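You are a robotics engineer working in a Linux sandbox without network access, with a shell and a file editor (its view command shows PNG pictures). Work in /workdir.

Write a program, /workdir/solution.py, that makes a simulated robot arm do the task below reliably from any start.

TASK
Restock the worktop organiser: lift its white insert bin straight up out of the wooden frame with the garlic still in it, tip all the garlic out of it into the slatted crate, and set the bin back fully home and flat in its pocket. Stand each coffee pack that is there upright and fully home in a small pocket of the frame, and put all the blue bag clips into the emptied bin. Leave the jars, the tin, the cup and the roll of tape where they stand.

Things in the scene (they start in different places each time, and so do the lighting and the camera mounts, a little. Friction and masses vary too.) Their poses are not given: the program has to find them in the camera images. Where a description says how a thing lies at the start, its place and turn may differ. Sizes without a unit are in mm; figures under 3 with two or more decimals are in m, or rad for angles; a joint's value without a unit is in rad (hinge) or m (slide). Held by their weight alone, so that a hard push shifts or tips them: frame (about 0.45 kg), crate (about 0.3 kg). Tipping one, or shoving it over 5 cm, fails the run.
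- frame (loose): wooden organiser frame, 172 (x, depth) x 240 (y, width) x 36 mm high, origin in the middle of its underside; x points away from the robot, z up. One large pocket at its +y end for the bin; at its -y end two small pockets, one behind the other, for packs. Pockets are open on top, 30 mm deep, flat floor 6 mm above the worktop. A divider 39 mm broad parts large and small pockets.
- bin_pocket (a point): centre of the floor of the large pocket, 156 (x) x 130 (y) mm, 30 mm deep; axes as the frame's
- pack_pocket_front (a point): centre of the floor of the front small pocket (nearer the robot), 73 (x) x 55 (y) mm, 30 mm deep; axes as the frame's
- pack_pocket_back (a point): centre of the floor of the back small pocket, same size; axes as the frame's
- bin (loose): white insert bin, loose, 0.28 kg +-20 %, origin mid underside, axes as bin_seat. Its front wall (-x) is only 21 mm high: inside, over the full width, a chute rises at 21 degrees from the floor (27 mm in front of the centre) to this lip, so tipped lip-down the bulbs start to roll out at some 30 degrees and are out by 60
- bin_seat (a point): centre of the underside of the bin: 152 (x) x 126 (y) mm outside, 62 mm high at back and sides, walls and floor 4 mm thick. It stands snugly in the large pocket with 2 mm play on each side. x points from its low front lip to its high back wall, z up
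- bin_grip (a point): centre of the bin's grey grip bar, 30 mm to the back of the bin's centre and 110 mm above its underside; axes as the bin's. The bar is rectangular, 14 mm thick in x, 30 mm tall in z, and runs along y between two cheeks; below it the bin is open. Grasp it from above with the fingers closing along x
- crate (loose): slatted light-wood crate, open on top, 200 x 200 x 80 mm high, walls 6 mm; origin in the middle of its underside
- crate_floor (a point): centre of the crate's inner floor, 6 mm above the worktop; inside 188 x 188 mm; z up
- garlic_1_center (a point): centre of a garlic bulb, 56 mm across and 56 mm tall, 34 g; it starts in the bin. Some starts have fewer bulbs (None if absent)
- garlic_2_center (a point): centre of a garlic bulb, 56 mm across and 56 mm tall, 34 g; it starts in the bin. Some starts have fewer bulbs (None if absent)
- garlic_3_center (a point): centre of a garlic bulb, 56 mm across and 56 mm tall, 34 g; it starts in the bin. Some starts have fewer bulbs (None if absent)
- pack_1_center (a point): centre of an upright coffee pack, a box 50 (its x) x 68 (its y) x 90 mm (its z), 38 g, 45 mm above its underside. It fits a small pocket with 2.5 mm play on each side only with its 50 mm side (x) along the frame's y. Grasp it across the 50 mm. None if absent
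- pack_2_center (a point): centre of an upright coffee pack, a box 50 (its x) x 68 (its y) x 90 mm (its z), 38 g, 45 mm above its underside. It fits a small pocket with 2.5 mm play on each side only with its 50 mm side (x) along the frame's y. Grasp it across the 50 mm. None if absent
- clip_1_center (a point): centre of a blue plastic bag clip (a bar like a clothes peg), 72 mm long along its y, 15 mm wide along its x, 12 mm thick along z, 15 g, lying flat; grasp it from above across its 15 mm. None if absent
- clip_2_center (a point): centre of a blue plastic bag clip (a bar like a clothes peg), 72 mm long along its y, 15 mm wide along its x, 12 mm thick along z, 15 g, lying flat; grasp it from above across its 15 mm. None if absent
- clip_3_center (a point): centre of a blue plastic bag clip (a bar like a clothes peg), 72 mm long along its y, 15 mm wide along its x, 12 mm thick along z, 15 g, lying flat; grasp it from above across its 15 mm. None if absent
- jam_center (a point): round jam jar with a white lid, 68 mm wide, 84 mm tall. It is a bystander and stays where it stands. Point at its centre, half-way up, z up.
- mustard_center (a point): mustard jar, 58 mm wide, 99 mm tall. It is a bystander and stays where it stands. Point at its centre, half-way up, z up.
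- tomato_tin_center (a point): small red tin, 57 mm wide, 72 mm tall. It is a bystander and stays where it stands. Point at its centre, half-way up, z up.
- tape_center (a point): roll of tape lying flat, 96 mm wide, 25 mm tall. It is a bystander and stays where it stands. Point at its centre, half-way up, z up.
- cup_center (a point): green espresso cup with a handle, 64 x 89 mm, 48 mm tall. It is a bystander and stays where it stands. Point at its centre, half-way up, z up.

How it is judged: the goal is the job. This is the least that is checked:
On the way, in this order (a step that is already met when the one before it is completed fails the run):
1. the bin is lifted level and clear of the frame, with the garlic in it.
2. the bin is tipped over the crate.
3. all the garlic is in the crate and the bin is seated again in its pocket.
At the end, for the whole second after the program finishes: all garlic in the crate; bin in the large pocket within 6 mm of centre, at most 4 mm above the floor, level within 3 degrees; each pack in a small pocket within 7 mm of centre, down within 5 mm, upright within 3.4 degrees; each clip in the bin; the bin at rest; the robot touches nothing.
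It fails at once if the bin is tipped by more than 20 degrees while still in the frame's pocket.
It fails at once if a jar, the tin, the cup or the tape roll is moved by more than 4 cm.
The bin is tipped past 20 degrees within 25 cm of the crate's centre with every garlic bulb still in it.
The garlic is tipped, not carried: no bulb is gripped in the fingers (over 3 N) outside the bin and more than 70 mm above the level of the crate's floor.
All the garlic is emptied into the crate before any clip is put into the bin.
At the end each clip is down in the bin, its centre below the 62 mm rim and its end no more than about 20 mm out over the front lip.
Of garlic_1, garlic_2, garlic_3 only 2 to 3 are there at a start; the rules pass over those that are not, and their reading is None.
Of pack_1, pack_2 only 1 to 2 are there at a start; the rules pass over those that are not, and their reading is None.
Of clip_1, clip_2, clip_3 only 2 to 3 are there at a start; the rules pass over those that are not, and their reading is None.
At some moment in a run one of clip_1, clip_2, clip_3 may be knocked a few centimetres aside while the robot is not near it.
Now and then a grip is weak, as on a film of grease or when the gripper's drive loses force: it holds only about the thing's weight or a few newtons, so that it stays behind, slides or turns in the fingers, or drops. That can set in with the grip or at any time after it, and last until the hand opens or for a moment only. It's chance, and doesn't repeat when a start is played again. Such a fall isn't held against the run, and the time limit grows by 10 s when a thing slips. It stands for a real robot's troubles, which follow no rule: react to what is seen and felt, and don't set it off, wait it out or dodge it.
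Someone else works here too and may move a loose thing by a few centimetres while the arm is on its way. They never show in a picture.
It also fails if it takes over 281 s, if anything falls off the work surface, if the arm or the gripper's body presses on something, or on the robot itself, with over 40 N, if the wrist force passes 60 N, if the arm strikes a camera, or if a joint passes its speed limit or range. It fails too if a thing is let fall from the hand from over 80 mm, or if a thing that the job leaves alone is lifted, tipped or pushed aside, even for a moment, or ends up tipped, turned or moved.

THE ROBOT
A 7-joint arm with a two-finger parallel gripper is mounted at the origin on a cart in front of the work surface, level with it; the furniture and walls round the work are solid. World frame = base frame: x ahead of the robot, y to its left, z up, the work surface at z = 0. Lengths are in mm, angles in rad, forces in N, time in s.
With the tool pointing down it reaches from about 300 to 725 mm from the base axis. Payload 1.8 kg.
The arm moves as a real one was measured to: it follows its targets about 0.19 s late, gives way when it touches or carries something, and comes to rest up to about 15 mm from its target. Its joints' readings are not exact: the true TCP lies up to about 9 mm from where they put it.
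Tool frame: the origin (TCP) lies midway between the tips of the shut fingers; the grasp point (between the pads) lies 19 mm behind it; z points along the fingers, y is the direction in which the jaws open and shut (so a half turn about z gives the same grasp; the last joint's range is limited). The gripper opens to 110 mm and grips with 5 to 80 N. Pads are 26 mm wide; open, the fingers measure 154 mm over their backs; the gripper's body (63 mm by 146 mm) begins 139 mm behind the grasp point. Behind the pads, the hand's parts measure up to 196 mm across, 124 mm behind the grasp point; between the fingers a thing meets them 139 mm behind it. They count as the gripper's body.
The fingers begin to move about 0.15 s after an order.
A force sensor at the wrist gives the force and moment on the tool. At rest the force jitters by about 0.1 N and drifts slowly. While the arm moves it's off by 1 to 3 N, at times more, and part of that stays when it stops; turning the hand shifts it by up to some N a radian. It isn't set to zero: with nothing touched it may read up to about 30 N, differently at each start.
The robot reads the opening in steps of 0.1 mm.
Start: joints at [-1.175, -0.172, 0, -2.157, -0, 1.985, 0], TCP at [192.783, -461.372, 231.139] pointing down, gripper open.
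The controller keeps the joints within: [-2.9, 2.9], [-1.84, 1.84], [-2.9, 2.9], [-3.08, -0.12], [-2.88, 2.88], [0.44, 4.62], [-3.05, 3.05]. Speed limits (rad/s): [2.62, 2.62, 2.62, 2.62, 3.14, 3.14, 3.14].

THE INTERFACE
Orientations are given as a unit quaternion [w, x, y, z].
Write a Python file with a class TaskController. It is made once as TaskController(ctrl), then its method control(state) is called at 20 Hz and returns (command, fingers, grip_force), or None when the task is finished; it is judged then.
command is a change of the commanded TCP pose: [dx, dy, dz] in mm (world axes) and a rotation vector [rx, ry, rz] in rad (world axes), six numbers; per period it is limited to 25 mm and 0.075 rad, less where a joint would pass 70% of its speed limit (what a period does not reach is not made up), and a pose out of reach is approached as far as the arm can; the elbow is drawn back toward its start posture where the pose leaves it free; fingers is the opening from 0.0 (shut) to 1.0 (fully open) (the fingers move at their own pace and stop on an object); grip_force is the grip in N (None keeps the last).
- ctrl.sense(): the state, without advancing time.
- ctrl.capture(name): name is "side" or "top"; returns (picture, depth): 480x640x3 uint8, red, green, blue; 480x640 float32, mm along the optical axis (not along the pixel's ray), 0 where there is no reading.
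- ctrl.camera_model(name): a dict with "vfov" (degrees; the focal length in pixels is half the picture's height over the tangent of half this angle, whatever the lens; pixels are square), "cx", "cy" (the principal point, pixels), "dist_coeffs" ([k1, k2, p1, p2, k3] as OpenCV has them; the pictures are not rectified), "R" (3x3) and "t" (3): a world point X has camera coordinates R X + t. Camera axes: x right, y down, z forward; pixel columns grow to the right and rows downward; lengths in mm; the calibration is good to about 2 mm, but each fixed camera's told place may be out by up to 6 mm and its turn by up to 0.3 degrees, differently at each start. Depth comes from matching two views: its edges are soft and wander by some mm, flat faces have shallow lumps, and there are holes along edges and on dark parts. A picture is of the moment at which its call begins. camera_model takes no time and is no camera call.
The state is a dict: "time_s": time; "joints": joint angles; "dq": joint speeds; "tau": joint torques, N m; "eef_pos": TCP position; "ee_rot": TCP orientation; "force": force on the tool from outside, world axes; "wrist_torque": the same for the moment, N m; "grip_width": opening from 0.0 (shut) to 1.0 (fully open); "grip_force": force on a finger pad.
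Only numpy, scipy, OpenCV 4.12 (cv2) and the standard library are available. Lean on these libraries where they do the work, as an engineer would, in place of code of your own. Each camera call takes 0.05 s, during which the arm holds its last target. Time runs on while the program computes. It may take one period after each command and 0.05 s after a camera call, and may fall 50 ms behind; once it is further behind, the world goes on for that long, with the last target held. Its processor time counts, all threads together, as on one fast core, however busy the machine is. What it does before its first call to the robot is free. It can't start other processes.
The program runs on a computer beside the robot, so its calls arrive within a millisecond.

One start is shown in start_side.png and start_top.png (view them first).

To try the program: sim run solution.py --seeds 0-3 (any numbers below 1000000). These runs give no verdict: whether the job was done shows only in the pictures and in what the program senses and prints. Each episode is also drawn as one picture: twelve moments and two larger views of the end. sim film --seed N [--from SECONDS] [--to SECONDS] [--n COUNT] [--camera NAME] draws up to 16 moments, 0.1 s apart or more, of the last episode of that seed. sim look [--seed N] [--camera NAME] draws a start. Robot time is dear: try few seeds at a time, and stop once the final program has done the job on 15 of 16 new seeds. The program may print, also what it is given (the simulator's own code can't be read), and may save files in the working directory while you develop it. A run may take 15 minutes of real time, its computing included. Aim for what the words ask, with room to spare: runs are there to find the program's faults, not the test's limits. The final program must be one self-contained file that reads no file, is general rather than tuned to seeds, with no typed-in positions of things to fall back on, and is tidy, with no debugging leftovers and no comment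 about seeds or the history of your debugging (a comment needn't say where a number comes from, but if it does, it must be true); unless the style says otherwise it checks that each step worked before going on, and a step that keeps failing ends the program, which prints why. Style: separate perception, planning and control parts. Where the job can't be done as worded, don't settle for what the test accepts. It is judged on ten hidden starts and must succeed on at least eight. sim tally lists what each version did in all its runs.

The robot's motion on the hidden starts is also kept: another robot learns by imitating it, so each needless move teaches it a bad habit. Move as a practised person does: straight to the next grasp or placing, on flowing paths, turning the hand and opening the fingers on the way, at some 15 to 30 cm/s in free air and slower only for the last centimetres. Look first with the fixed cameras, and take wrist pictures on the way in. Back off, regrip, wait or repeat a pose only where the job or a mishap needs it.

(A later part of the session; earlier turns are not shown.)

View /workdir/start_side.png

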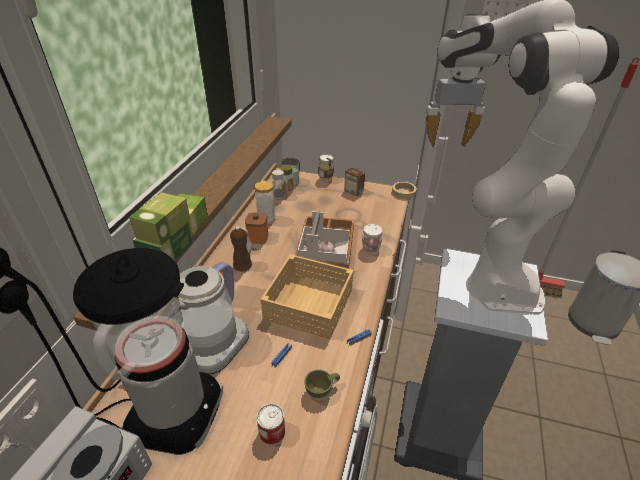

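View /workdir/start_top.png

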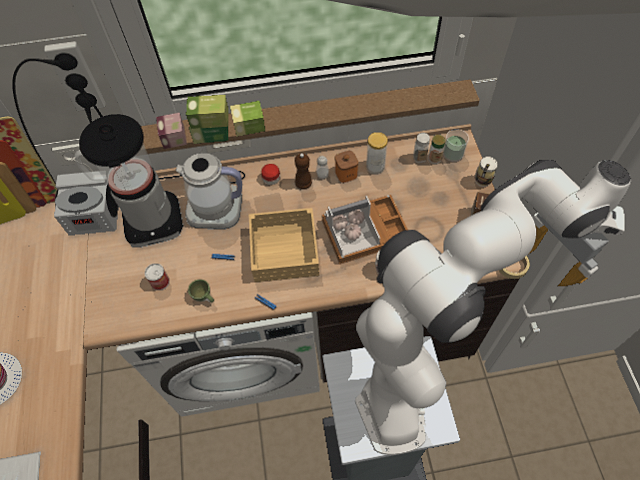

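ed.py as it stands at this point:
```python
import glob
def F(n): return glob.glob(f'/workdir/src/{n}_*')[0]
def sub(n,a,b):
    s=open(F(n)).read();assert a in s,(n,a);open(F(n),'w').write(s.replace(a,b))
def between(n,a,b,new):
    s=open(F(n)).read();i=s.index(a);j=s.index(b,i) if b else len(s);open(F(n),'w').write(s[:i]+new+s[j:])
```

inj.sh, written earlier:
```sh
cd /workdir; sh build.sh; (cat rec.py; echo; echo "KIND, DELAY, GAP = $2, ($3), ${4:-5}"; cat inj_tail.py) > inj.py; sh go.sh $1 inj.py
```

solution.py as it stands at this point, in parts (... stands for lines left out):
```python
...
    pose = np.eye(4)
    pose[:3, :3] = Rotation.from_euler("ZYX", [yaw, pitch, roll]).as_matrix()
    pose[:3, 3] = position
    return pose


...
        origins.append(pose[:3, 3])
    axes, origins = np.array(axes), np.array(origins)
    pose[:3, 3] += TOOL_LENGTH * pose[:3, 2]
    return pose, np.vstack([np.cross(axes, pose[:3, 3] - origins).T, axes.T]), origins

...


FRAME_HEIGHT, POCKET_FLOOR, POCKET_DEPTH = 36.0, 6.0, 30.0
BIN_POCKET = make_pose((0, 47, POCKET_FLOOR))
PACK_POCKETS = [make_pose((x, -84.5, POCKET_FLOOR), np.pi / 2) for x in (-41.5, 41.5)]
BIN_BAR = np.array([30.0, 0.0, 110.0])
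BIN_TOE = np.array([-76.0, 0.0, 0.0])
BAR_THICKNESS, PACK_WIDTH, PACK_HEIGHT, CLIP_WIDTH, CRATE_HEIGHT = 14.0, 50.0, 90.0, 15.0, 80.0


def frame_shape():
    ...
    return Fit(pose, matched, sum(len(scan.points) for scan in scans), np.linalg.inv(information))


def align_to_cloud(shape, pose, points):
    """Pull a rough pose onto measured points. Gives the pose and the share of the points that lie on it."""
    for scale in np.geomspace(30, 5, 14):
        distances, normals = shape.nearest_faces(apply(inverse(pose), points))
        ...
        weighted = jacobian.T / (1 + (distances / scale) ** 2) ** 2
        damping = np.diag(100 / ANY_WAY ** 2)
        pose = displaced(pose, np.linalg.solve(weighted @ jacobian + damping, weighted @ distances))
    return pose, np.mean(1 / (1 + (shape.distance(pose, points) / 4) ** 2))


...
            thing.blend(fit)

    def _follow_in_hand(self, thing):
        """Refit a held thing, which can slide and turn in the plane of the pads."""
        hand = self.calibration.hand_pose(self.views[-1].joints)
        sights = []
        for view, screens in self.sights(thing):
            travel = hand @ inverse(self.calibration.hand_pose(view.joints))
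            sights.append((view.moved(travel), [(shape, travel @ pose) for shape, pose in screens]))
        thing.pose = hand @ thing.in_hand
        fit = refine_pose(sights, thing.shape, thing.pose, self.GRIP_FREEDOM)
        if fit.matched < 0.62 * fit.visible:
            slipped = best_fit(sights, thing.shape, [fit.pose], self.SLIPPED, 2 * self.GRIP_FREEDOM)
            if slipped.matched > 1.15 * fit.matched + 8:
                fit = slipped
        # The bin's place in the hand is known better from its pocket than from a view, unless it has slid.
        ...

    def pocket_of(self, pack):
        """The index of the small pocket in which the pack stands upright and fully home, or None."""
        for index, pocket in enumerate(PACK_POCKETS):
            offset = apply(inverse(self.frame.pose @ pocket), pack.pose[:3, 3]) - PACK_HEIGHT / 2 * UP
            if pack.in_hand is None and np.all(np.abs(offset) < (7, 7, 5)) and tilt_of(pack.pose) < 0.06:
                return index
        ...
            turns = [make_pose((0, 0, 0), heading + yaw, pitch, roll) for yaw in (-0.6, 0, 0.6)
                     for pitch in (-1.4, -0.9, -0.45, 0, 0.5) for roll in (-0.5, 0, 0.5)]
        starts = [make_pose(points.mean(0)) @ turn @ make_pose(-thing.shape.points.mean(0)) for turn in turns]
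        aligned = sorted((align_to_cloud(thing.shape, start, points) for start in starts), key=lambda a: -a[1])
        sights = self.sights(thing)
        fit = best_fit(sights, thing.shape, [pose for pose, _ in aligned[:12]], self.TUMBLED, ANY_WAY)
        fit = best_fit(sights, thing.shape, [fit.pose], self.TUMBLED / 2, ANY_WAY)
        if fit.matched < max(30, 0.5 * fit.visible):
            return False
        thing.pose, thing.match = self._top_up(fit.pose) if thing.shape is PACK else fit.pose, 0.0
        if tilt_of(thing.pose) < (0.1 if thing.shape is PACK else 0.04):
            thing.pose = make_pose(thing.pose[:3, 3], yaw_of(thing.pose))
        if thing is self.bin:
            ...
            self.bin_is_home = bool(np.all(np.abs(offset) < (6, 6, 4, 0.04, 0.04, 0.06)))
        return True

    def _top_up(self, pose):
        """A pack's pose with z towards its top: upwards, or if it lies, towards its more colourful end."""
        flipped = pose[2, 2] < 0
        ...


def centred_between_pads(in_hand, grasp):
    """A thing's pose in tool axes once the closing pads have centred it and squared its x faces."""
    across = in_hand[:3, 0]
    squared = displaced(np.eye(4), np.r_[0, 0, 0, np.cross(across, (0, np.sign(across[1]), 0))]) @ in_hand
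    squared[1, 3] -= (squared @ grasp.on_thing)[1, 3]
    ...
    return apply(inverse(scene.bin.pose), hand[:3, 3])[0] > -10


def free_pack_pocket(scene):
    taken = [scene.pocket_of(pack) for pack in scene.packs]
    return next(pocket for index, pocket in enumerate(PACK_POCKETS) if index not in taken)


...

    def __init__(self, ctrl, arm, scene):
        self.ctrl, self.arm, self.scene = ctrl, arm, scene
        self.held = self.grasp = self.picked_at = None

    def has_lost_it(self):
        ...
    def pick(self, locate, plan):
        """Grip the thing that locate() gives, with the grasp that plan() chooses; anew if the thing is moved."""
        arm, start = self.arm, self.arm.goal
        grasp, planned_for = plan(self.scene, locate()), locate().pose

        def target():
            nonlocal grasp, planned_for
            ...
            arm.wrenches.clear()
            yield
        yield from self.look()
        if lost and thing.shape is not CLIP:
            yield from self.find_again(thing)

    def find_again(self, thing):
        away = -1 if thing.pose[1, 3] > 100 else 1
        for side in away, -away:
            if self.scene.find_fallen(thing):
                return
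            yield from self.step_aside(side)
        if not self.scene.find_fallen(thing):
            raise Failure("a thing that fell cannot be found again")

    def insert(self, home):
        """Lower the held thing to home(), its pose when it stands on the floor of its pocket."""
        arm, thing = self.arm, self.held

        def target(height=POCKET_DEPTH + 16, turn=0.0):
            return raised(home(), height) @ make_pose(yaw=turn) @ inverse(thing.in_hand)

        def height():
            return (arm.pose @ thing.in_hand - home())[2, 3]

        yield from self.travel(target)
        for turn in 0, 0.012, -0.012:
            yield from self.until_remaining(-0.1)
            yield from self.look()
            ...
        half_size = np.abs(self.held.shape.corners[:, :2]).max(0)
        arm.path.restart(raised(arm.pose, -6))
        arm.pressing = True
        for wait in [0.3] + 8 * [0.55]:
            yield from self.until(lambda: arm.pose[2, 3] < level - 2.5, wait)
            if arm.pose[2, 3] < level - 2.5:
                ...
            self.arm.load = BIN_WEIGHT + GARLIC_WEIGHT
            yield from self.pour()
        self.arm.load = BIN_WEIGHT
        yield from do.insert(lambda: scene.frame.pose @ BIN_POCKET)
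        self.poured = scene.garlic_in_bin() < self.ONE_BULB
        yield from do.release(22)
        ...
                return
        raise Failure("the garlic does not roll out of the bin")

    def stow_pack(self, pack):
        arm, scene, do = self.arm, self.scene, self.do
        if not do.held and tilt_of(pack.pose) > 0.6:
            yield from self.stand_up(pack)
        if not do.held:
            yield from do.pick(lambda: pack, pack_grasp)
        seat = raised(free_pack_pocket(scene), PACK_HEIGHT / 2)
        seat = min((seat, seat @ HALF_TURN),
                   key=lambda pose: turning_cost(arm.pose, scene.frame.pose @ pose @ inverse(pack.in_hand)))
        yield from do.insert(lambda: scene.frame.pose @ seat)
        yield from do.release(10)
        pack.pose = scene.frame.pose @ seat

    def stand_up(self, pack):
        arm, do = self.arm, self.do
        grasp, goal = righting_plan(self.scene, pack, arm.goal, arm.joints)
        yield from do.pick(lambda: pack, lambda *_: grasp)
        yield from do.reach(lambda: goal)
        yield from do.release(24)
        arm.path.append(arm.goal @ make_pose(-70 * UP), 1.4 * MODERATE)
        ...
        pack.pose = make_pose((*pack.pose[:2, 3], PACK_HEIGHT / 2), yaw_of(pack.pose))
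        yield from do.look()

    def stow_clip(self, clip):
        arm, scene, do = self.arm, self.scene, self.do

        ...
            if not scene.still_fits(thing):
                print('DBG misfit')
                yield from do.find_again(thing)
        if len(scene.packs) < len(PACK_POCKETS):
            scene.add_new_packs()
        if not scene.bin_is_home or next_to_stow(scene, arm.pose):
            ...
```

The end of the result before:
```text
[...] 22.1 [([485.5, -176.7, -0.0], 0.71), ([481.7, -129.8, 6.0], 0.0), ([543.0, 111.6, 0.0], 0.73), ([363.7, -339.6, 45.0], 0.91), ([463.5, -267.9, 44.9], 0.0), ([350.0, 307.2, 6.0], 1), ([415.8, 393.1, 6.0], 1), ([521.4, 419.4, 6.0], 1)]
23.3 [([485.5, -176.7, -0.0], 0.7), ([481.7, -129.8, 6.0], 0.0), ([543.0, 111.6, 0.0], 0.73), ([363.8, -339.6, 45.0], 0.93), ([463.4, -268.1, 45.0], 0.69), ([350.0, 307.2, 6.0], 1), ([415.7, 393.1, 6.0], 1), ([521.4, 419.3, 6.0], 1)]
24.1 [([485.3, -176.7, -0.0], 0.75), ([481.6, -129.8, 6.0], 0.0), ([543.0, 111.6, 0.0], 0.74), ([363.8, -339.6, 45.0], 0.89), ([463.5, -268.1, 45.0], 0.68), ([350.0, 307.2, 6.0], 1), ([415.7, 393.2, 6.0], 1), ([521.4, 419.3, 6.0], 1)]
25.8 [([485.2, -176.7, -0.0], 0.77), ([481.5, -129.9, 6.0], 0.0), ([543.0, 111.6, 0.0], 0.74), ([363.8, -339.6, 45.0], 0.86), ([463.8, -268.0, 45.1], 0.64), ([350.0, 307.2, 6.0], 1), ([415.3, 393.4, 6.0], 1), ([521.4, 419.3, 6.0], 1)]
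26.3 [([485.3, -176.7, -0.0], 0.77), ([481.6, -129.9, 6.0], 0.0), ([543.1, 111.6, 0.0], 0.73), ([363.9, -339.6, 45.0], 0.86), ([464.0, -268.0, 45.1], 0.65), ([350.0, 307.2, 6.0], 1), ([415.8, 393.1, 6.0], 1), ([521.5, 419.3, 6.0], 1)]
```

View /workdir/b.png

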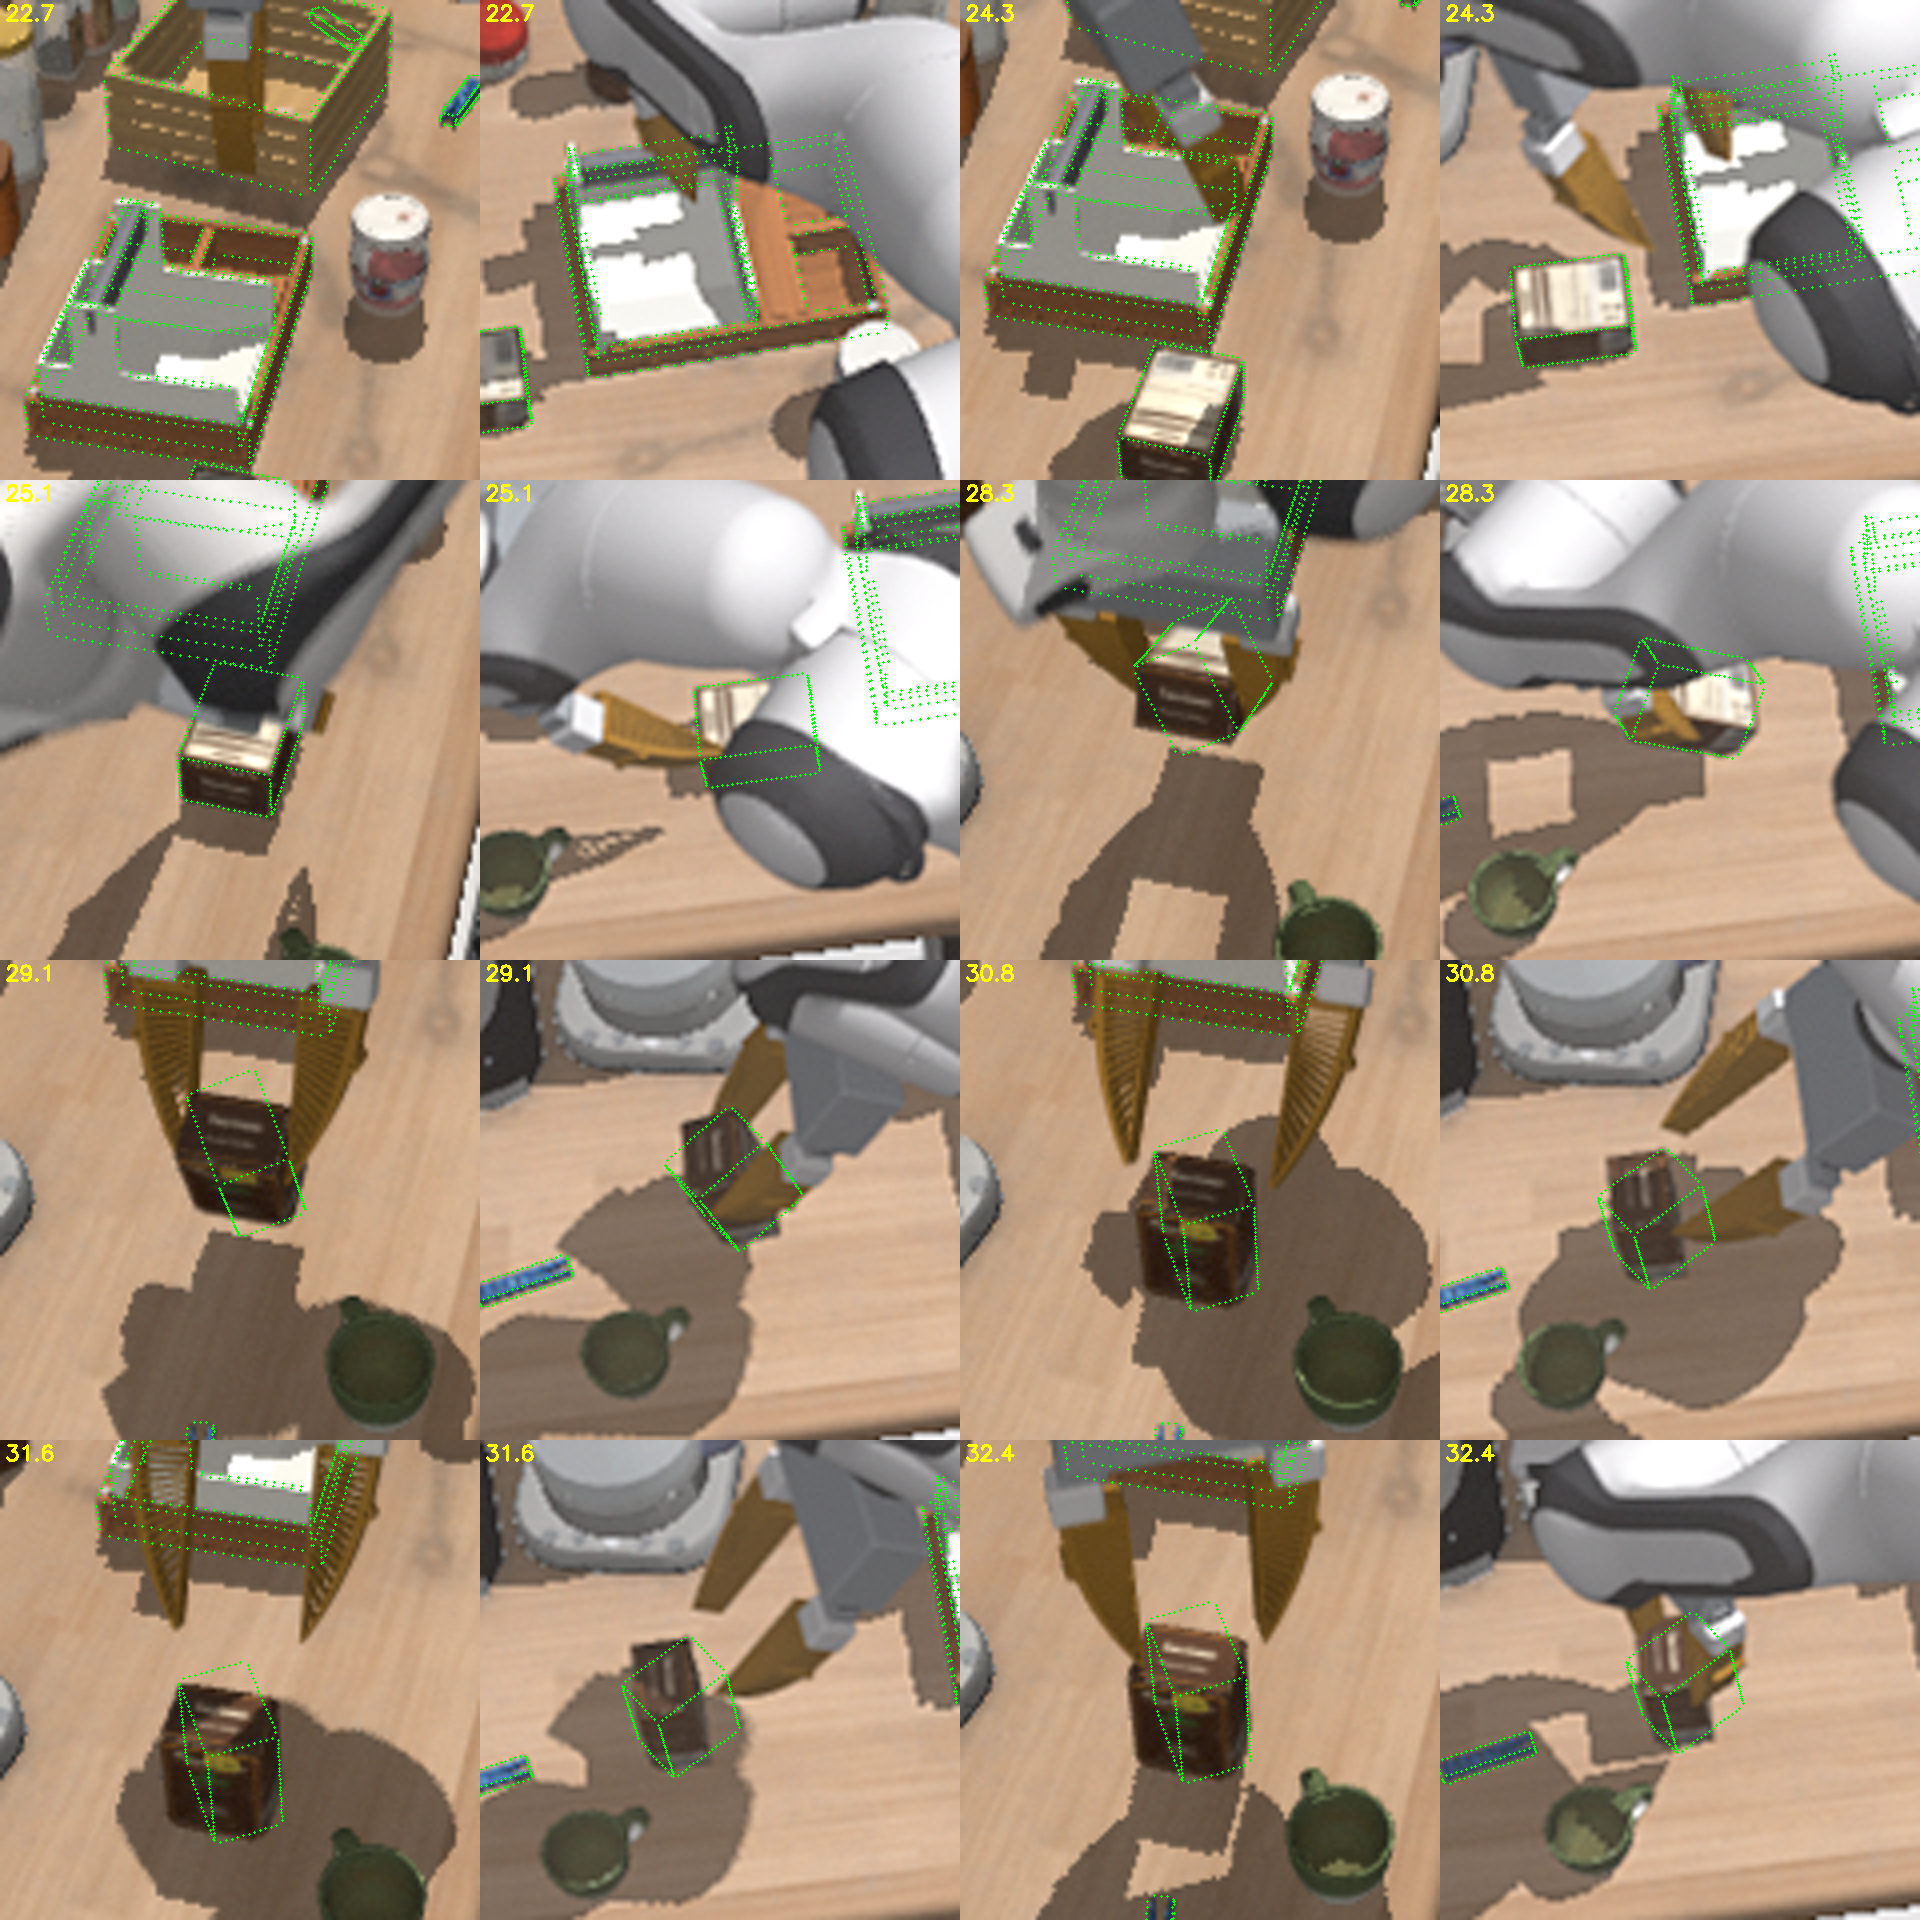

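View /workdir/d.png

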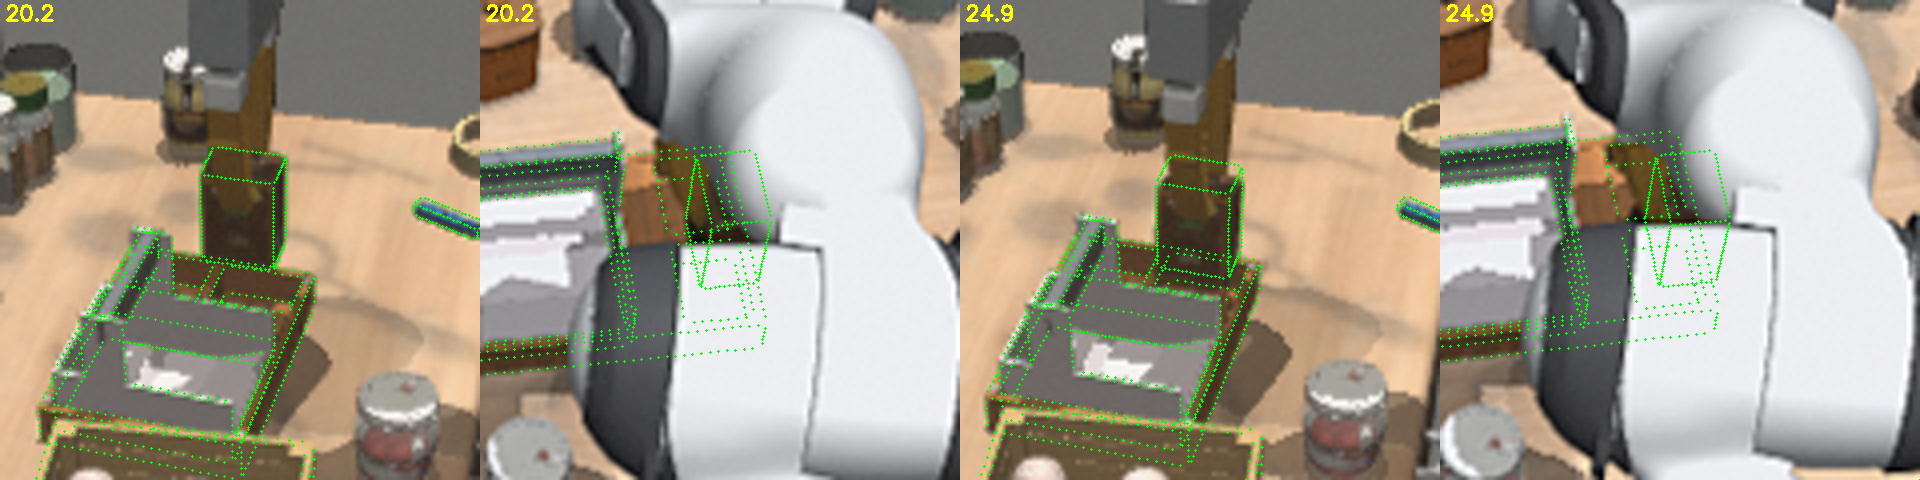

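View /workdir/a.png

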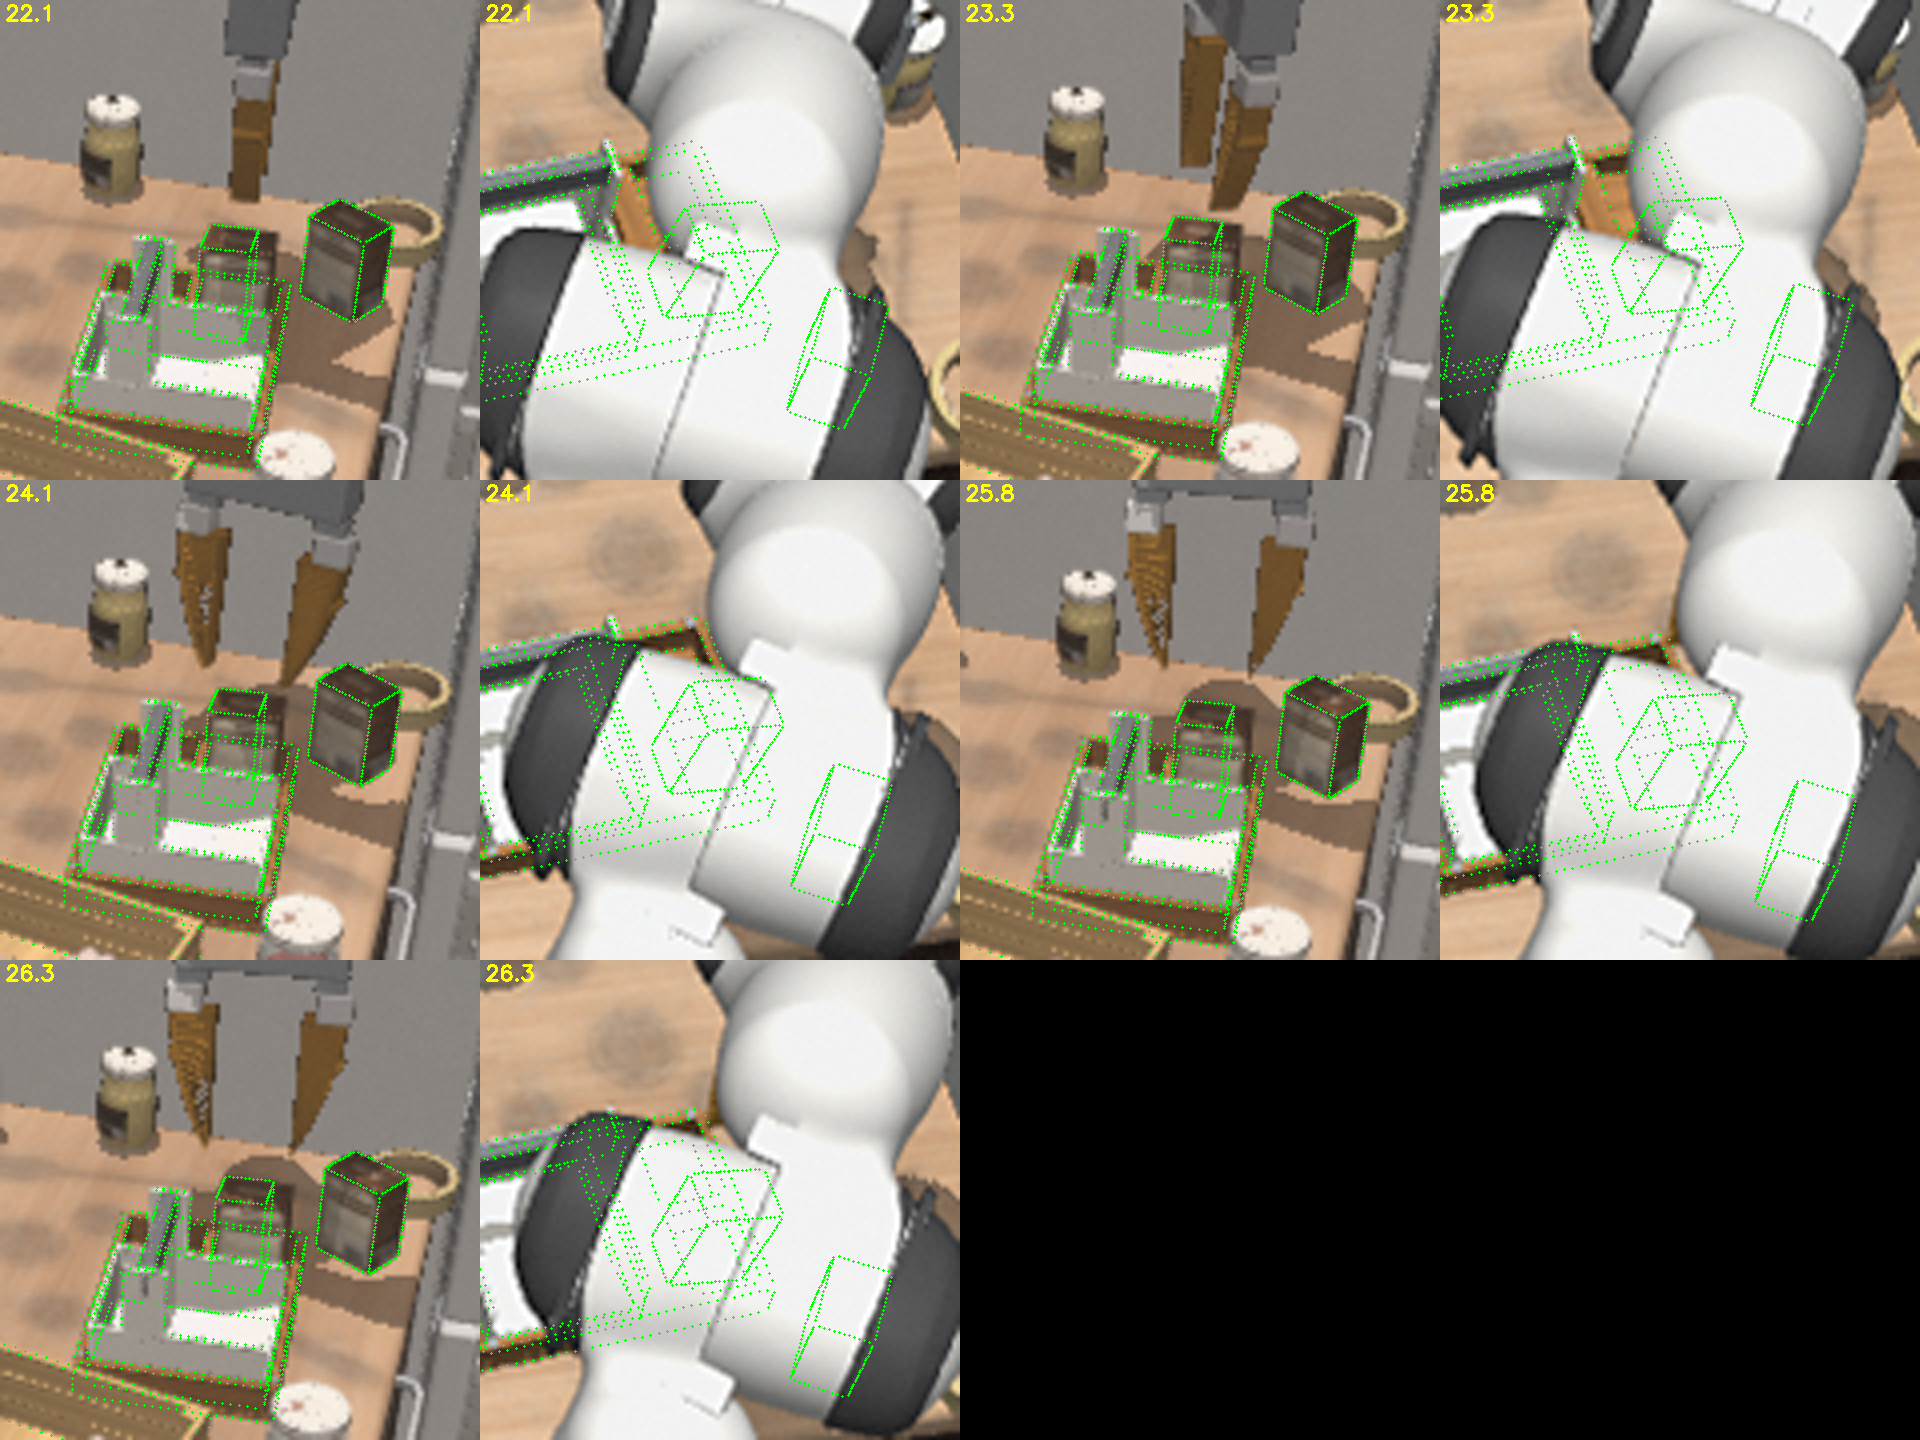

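```bash
cd /workdir && python - <<'E'
from ed import *
sub(4,'''centred it and squared its x faces."""
    across = in_hand[:3, 0]''','''centred and squared it."""
    across = (in_hand @ grasp.on_thing)[:3, 1]''')
sub(3,"""        thing.pose = hand @ thing.in_hand
        fit = refine_pose(sights, thing.shape, thing.pose, self.GRIP_FREEDOM)
""","""        thing.pose = hand @ thing.in_hand
        if abs(thing.in_hand[1, 0]) < 0.9:
            return
        fit = refine_pose(sights, thing.shape, thing.pose, self.GRIP_FREEDOM)
""")
sub(3,'"""Refit a held thing, which can slide and turn in the plane of the pads."""','"""Refit a thing held by its x faces, which can slide and turn between the pads."""')
between(3,"        sights = self.sights(thing)\n        fit = best_fit(sights, thing.shape, [pose for pose","        if fit.matched < max(30, 0.5",
"""        sights = self.sights(thing)
        fits = [best_fit(sights, thing.shape, [pose], self.TUMBLED, ANY_WAY) for pose, _ in aligned[:10]]
        fits += [refine_pose(sights, thing.shape, self.frame.pose @ seat, ON_WORKTOP / 8)
                 for seat in (PACK_SEATS if thing.shape is PACK else [BIN_POCKET])]
        fit = max(fits, key=lambda fit: fit.matched / (fit.visible + 10) + share_on(thing.shape, fit.pose, points)
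                  - self._cuts_into_something(thing.shape, fit.pose))
""")
sub(3,"    def _top_up(self",'''    def _cuts_into_something(self, shape, pose):
        in_frame = shape.distance(pose, apply(self.frame.pose, FRAME.points)) < -5
        return in_frame.sum() > 2 or apply(pose, shape.corners)[:, 2].min() < -7

    def is_in_plain_sight(self, thing):
        """Whether the top camera has a clear view of the thing."""
        corners = apply(thing.pose, thing.shape.corners)
        return self.views[1].unblocked(corners, 150).mean() > 0.8

    def _top_up(self''')
sub(2,'''def align_to_cloud(shape, pose, points):
    """Pull a rough pose onto measured points. Gives the pose and the share of the points that lie on it."""''',
'''def share_on(shape, pose, points):
    """About what share of the points lie on the shape's surface."""
    return np.mean(1 / (1 + (shape.distance(pose, points) / 4) ** 2))


def align_to_cloud(shape, pose, points):
    """Pull a rough pose onto measured points."""''')
sub(2,"    return pose, np.mean(1 / (1 + (shape.distance(pose, points) / 4) ** 2))","    return pose")
sub(3,"""        aligned = sorted((align_to_cloud(thing.shape, start, points) for start in starts), key=lambda a: -a[1])
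""","""        aligned = sorted((align_to_cloud(thing.shape, start, points) for start in starts),
                         key=lambda pose: -share_on(thing.shape, pose, points))
""")
sub(3,"for pose, _ in aligned[:10]","for pose in aligned[:10]")
sub(1,"PACK_POCKETS = [make_pose((x, -84.5, POCKET_FLOOR), np.pi / 2) for x in (-41.5, 41.5)]\n","PACK_SEATS = [make_pose((x, -84.5, POCKET_FLOOR + PACK_HEIGHT / 2), np.pi / 2) for x in (-41.5, 41.5)]\n")
l="BAR_THICKNESS, PACK_WIDTH, PACK_HEIGHT, CLIP_WIDTH, CRATE_HEIGHT = 14.0, 50.0, 90.0, 15.0, 80.0\n"
sub(1,l,"");sub(1,"BIN_POCKET = make",l+"BIN_POCKET = make")
sub(3,"""        for index, pocket in enumerate(PACK_POCKETS):
            offset = apply(inverse(self.frame.pose @ pocket), pack.pose[:3, 3]) - PACK_HEIGHT / 2 * UP""","""        for index, seat in enumerate(PACK_SEATS):
            offset = apply(inverse(self.frame.pose @ seat), pack.pose[:3, 3])""")
sub(4,"def free_pack_pocket","def free_pack_seat")
sub(4,"next(pocket for index, pocket in enumerate(PACK_POCKETS)","next(seat for index, seat in enumerate(PACK_SEATS)")
sub(6,"seat = raised(free_pack_pocket(scene), PACK_HEIGHT / 2)","seat = free_pack_seat(scene)")
sub(6,"len(PACK_POCKETS)","len(PACK_SEATS)")
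between(6,"    def find_again","    def insert",'''    def find_again(self, thing):
        """Find a bin or pack that is not where it was thought to be, moving the arm out of the view if need be."""
        away = -1 if thing.pose[1, 3] > 100 else 1
        for side in away, -away:
            if self.scene.find_fallen(thing) and self.scene.is_in_plain_sight(thing):
                return
            yield from self.step_aside(side)
        if not self.scene.find_fallen(thing):
            raise Failure("a thing that fell cannot be found again")

    def put_down(self, goal):
        """Stand the held thing on the worktop, with the hand at the goal, and see how it has settled."""
        arm, thing = self.arm, self.held
        yield from self.reach(lambda: goal)
        yield from self.release(24)
        arm.path.append(arm.goal @ make_pose(-70 * UP), 1.4 * MODERATE)
        yield from self.until_remaining(-0.4)
        yield from self.look()
        self.scene.find_fallen(thing)

''')
between(6,"    def stand_up","    def stow_clip","")
between(6,"    def stow_pack","    def stow_clip",'''    def stow_pack(self, pack):
        arm, scene, do = self.arm, self.scene, self.do
        if do.held:  # it would not go in, so it is gripped afresh
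            spot = make_pose(free_spot(scene, arm.pose[:3, 3], 75) + (PACK_HEIGHT / 2 - 8) * UP, yaw_of(pack.pose))
            yield from do.put_down(spot @ inverse(pack.in_hand))
        if tilt_of(pack.pose) > 0.6:
            grasp, goal = righting_plan(scene, pack, arm.goal, arm.joints)
            yield from do.pick(lambda: pack, lambda *_: grasp)
            yield from do.put_down(goal)
        yield from do.pick(lambda: pack, pack_grasp)
        seat = free_pack_seat(scene)
        seat = min((seat, seat @ HALF_TURN),
                   key=lambda pose: turning_cost(arm.pose, scene.frame.pose @ pose @ inverse(pack.in_hand)))
        yield from do.insert(lambda: scene.frame.pose @ seat, turns=[0])
        yield from do.release(10)
        pack.pose = scene.frame.pose @ seat

''')
sub(6,'''    def insert(self, home):
        """Lower the held thing to home(), its pose when it stands on the floor of its pocket."""''','''    def insert(self, home, turns):
        """Lower the held thing to home(), its pose on the floor of its pocket; one try for each slight turn."""''')
sub(6,"for turn in 0, 0.012, -0.012:","for turn in turns:")
sub(6,"do.insert(lambda: scene.frame.pose @ BIN_POCKET)","do.insert(lambda: scene.frame.pose @ BIN_POCKET, turns=[0, 0.012, -0.012])")
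sub(6,"self.held = self.grasp = self.picked_at = None","self.wanted = self.held = self.grasp = self.picked_at = None")
sub(6,"""        grasp, planned_for = plan(self.scene, locate()), locate().pose
""","""        self.wanted = locate()
        grasp, planned_for = plan(self.scene, self.wanted), self.wanted.pose
""")
sub(6,"""        if lost and thing.shape is not CLIP:
            yield from self.find_again(thing)""","""        if not self.held and self.wanted.shape is not CLIP:
            yield from self.find_again(self.wanted)""")
sub(6,"[0.3] + 8 * [0.55]","[0.3] + 6 * [0.55]")
E
sh inj.sh 30,32,33,37,38-41 PACK 0.7,3.0 | grep -v 'clip w\|bin w'; python ends.py
```

View /workdir/a.png

```text
seed 30: ran (71.98 s, 1.23 s of it while the program computed)
  {'wrist_N': 8.06, 'joint_speed': 0.66}
  printed:
    DBG contact [0.4 0.5] [-1.6 -1.   6.6] [590.3 113.4 121.3]
      20.6 got pack w47.8 at [463.7 253.2  58.8] frame [560.5  65.7] rel [-88.8 191.5  45. ] m0.92
      INJECT 21.3 (+0.7) [469.3 238.2 101.2]
    Mishap at 22.1 s: it slipped out of the fingers
      22.2 put pack w27.0 at [502.4  72.1 155.1] frame [560.4  65.7] rel [-68.8   7.7 158.4] m0.92
      28.4 got pack w65.1 at [468.1 276.2  17.6] frame [560.4  65.2] rel [-85.4 212.5  26.3] m0.83
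      31.1 put pack w65.1 at [470.2 404.3  48. ] frame [560.4  65.4] rel [-75.  334.   45.4] m0.83
      36.2 got pack w47.9 at [472.7 399.2  57.1] frame [560.3  65.3] rel [-74.2 338.2  43.8] m0.91
      40.7 put pack w47.9 at [523.  -19.6  62.4] frame [560.2  65.3] rel [-41.7 -83.1  50. ] m0.91
    Done: 1 pack(s) and 3 clips put away
    key 15548
seed 32: ran (75.34 s, 0.94 s of it while the program computed)
  {'wrist_N': 12.45, 'joint_speed': 0.53}; upsets: ['clip_3 knocked at 23.8 s']
  printed:
      18.9 got pack w47.9 at [ 569.9 -287.2   59.7] frame [554.4 -71.3] rel [  31.2 -214.    45. ] m0.81
      INJECT 20.7 (+1.8) [ 506.9 -152.1  112.9]
    DBG contact [1.1 1.1] [-0.  -0.3  3.1] [ 507.2 -155.9   98.6]
    DBG contact [1.6 1.4] [-1.5 -0.1  3.3] [ 507.7 -160.4   97.5]
    DBG contact [2.3 2. ] [-1.7 -0.   2.8] [ 507.7 -164.6   96.5]
    It stopped 30 mm above the pocket's floor; lifting it to look again
    Mishap at 24.2 s: it does not go into its pocket
      27.0 put pack w48.5 at [ 509.1 -266.    71.9] frame [555.8 -71. ] rel [ -30.2 -197.7   45.8] m0.81
      30.4 got pack w47.7 at [ 513.7 -255.7   60.2] frame [555.9 -71. ] rel [ -30.2 -187.9   45.7] m0.91
      33.9 put pack w47.7 at [ 508.  -152.3   65.8] frame [555.9 -71. ] rel [-41.9 -84.2  51.3] m0.91
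      38.9 got pack w47.8 at [524.1 467.1  59.4] frame [556.2 -71. ] rel [-67.1 535.7  45. ] m0.84
      45.5 put pack w47.8 at [ 590.8 -157.1   64.9] frame [556.2 -70.6] rel [ 42.1 -83.9  50.2] m0.84
    Done: 2 pack(s) and 3 clips put away
    key 17528
seed 33: ran (56.98 s, 3.08 s of it while the program computed)
  {'wrist_N': 7.62, 'joint_speed': 0.67}; upsets: ['crate was moved 18 mm at 6.5 s']
  printed:
      19.1 got pack w47.8 at [530.2 397.6  58.7] frame [ 494.6 -259.5] rel [-28.4 657.3  45. ] m0.95
      INJECT 20.3 (+1.1) [530.5 300.8 131.2]
    Mishap at 21.0 s: it slipped out of the fingers
      21.1 put pack w27.0 at [505.8 111.2 179.4] frame [ 494.6 -259.5] rel [-25.1 370.  165.7] m0.95
    Mishap at 27.0 s: the fingers met something on the way down
    Mishap at 36.4 s: the fingers met something on the way down
    Mishap at 46.0 s: the fingers met something on the way down
    Mishap at 55.5 s: the fingers met something on the way down
    Stopped: a step failed 5 times running: the fingers met something on the way down
    key 16379
seed 37: ran (74.43 s, 1.13 s of it while the program computed)
  {'wrist_N': 8.65, 'joint_speed': 0.52}
  printed:
      17.3 got pack w47.8 at [ 476.7 -368.9   59.5] frame [ 485.2 -176.8] rel [ -24.3 -191.7   45. ] m0.91
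      INJECT 19.2 (+1.8) [ 450.2 -262.7  110.1]
    Mishap at 19.9 s: it slipped out of the fingers
      20.0 put pack w27.0 at [ 449.9 -265.    99.4] frame [ 485.3 -176.7] rel [-41.8 -85.4  84.3] m0.91
      31.8 got pack w47.8 at [ 363.6 -339.4   58.8] frame [ 485.2 -176.5] rel [-133.8 -153.4   45. ] m0.93
      36.2 put pack w47.8 at [ 532.5 -257.4   64.8] frame [ 485.1 -176.5] rel [ 41.  -84.3  49.8] m0.93
    Mishap at 61.2 s: the grip gave way
    Done: 2 pack(s) and 3 clips put away
    key 17078
seed 38: ran (64.44 s, 1.44 s of it while the program computed)
  {'wrist_N': 7.06, 'joint_speed': 0.51}; upsets: ['crate was moved 34 mm at 2.2 s']
  printed:
      19.0 got pack w47.8 at [539.2 335.4  59.3] frame [591.6  95.2] rel [-39.6 242.9  45. ] m0.93
      INJECT 22.0 (+3.0) [553.9   6.6 108.9]
    Mishap at 22.7 s: it slipped out of the fingers
      22.8 put pack w27.0 at [555.3   8.6  92.3] frame [591.6  95.1] rel [-40.6 -84.5  77.6] m0.93
      37.5 got pack w47.8 at [455.9 303.4  59. ] frame [591.5  95.2] rel [-125.2  215.3   45. ] m0.90
      41.8 put pack w47.8 at [636.1  12.9  65.1] frame [591.5  95.2] rel [ 40.9 -84.6  51.5] m0.90
    Done: 2 pack(s) and 2 clips put away
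    key 15900
seed 39: ran (75.01 s, 1.16 s of it while the program computed)
  {'wrist_N': 8.01, 'joint_speed': 0.54}
  printed:
      17.6 got pack w47.8 at [ 529.4 -383.5   59.4] frame [ 488.7 -179.4] rel [  56.5 -201.7   45. ] m0.91
      INJECT 18.7 (+1.0) [ 530.  -383.9  139.2]
    Mishap at 19.4 s: it slipped out of the fingers
      19.5 put pack w27.0 at [ 515.4 -359.9  196.5] frame [ 488.7 -179.4] rel [  40.8 -179.3  182.1] m0.91
      29.5 got pack w47.9 at [376.4 235.   58.6] frame [ 488.6 -179.7] rel [-144.1  404.5   45. ] m0.95
    Mishap at 29.9 s: the grip gave way
      30.5 put pack w48.8 at [374.7 235.1  57.9] frame [ 488.6 -179.7] rel [-145.9  404.3   44.3] m0.95
      31.0 got pack w47.9 at [375.2 234.8  57.2] frame [ 488.6 -179.7] rel [-145.9  404.3   44.3] m0.95
      36.2 put pack w48.1 at [ 440.7 -260.5   61.1] frame [ 488.6 -179.6] rel [-40.8 -84.3  47.4] m0.95
      67.4 got pack w47.6 at [ 570.  -365.5   65.6] frame [ 488.8 -179.7] rel [  89.9 -187.9   48.9] m0.54
      72.0 put pack w46.1 at [ 533.6 -267.1   66.9] frame [ 488.8 -179.6] rel [ 41.5 -83.7  48.9] m0.54
    Done: 2 pack(s) and 3 clips put away
    key 16536
seed 40: stopped at 36.79 s: the arm or the gripper's body pressed on something with over 40 N (arm wrist2 on fridge_c0) (36.79 s, 1.11 s of it while the program computed)
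  {'wrist_N': 7.9, 'joint_speed': 0.55}; upsets: ['clip_2 knocked at 19.4 s']
  printed:
      18.4 got pack w47.8 at [ 537.6 -432.6   59.8] frame [ 543.5 -178.4] rel [  38.5 -252.5   45. ] m0.81
      INJECT 19.4 (+0.9) [ 531.7 -379.   106.9]
    Mishap at 20.1 s: it slipped out of the fingers
      20.1 put pack w27.0 at [ 491.  -257.9  119. ] frame [ 543.5 -178.4] rel [-37.5 -87.5 104.2] m0.81
      29.1 got pack w47.8 at [427.2 425.2  59.2] frame [ 543.4 -179.3] rel [-218.4  575.    45. ] m0.90
      34.7 put pack w47.8 at [ 485.6 -253.8   64.7] frame [ 543.5 -179.2] rel [-41.4 -83.5  50.4] m0.90
seed 41: ran (54.91 s, 2.61 s of it while the program computed)
  {'wrist_N': 11.83, 'joint_speed': 0.51}; upsets: ['crate was moved 15 mm at 2.7 s']
  printed:
      20.5 got pack w47.8 at [ 553.9 -353.7   58.5] frame [524.4 180.4] rel [ -41.7 -533.9   45. ] m0.89
      INJECT 22.8 (+2.2) [510.7  -5.8 165.4]
    Mishap at 23.6 s: it slipped out of the fingers
      23.6 put pack w27.0 at [493.5  91.1 114.2] frame [524.4 180.4] rel [-26.9 -84.5 100.2] m0.89
    Mishap at 36.7 s: the fingers closed to 57 mm instead of 50 mm
      40.2 got pack w54.8 at [527.4  22.6  84.9] frame [524.2 180.7] rel [ -19.  -149.9   71.5] m0.67
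    It stopped 44 mm above the pocket's floor; lifting it to look again
    Mishap at 42.9 s: it does not go into its pocket
      46.0 put pack w52.9 at [573.3 -86.1  75.3] frame [524.4 181.6] rel [   9.7 -271.5   49.2] m0.67
    Mishap at 48.7 s: the fingers met something on the way down
    Stopped: a fallen pack lies so that the arm cannot stand it up
    key 16124
8 run
```

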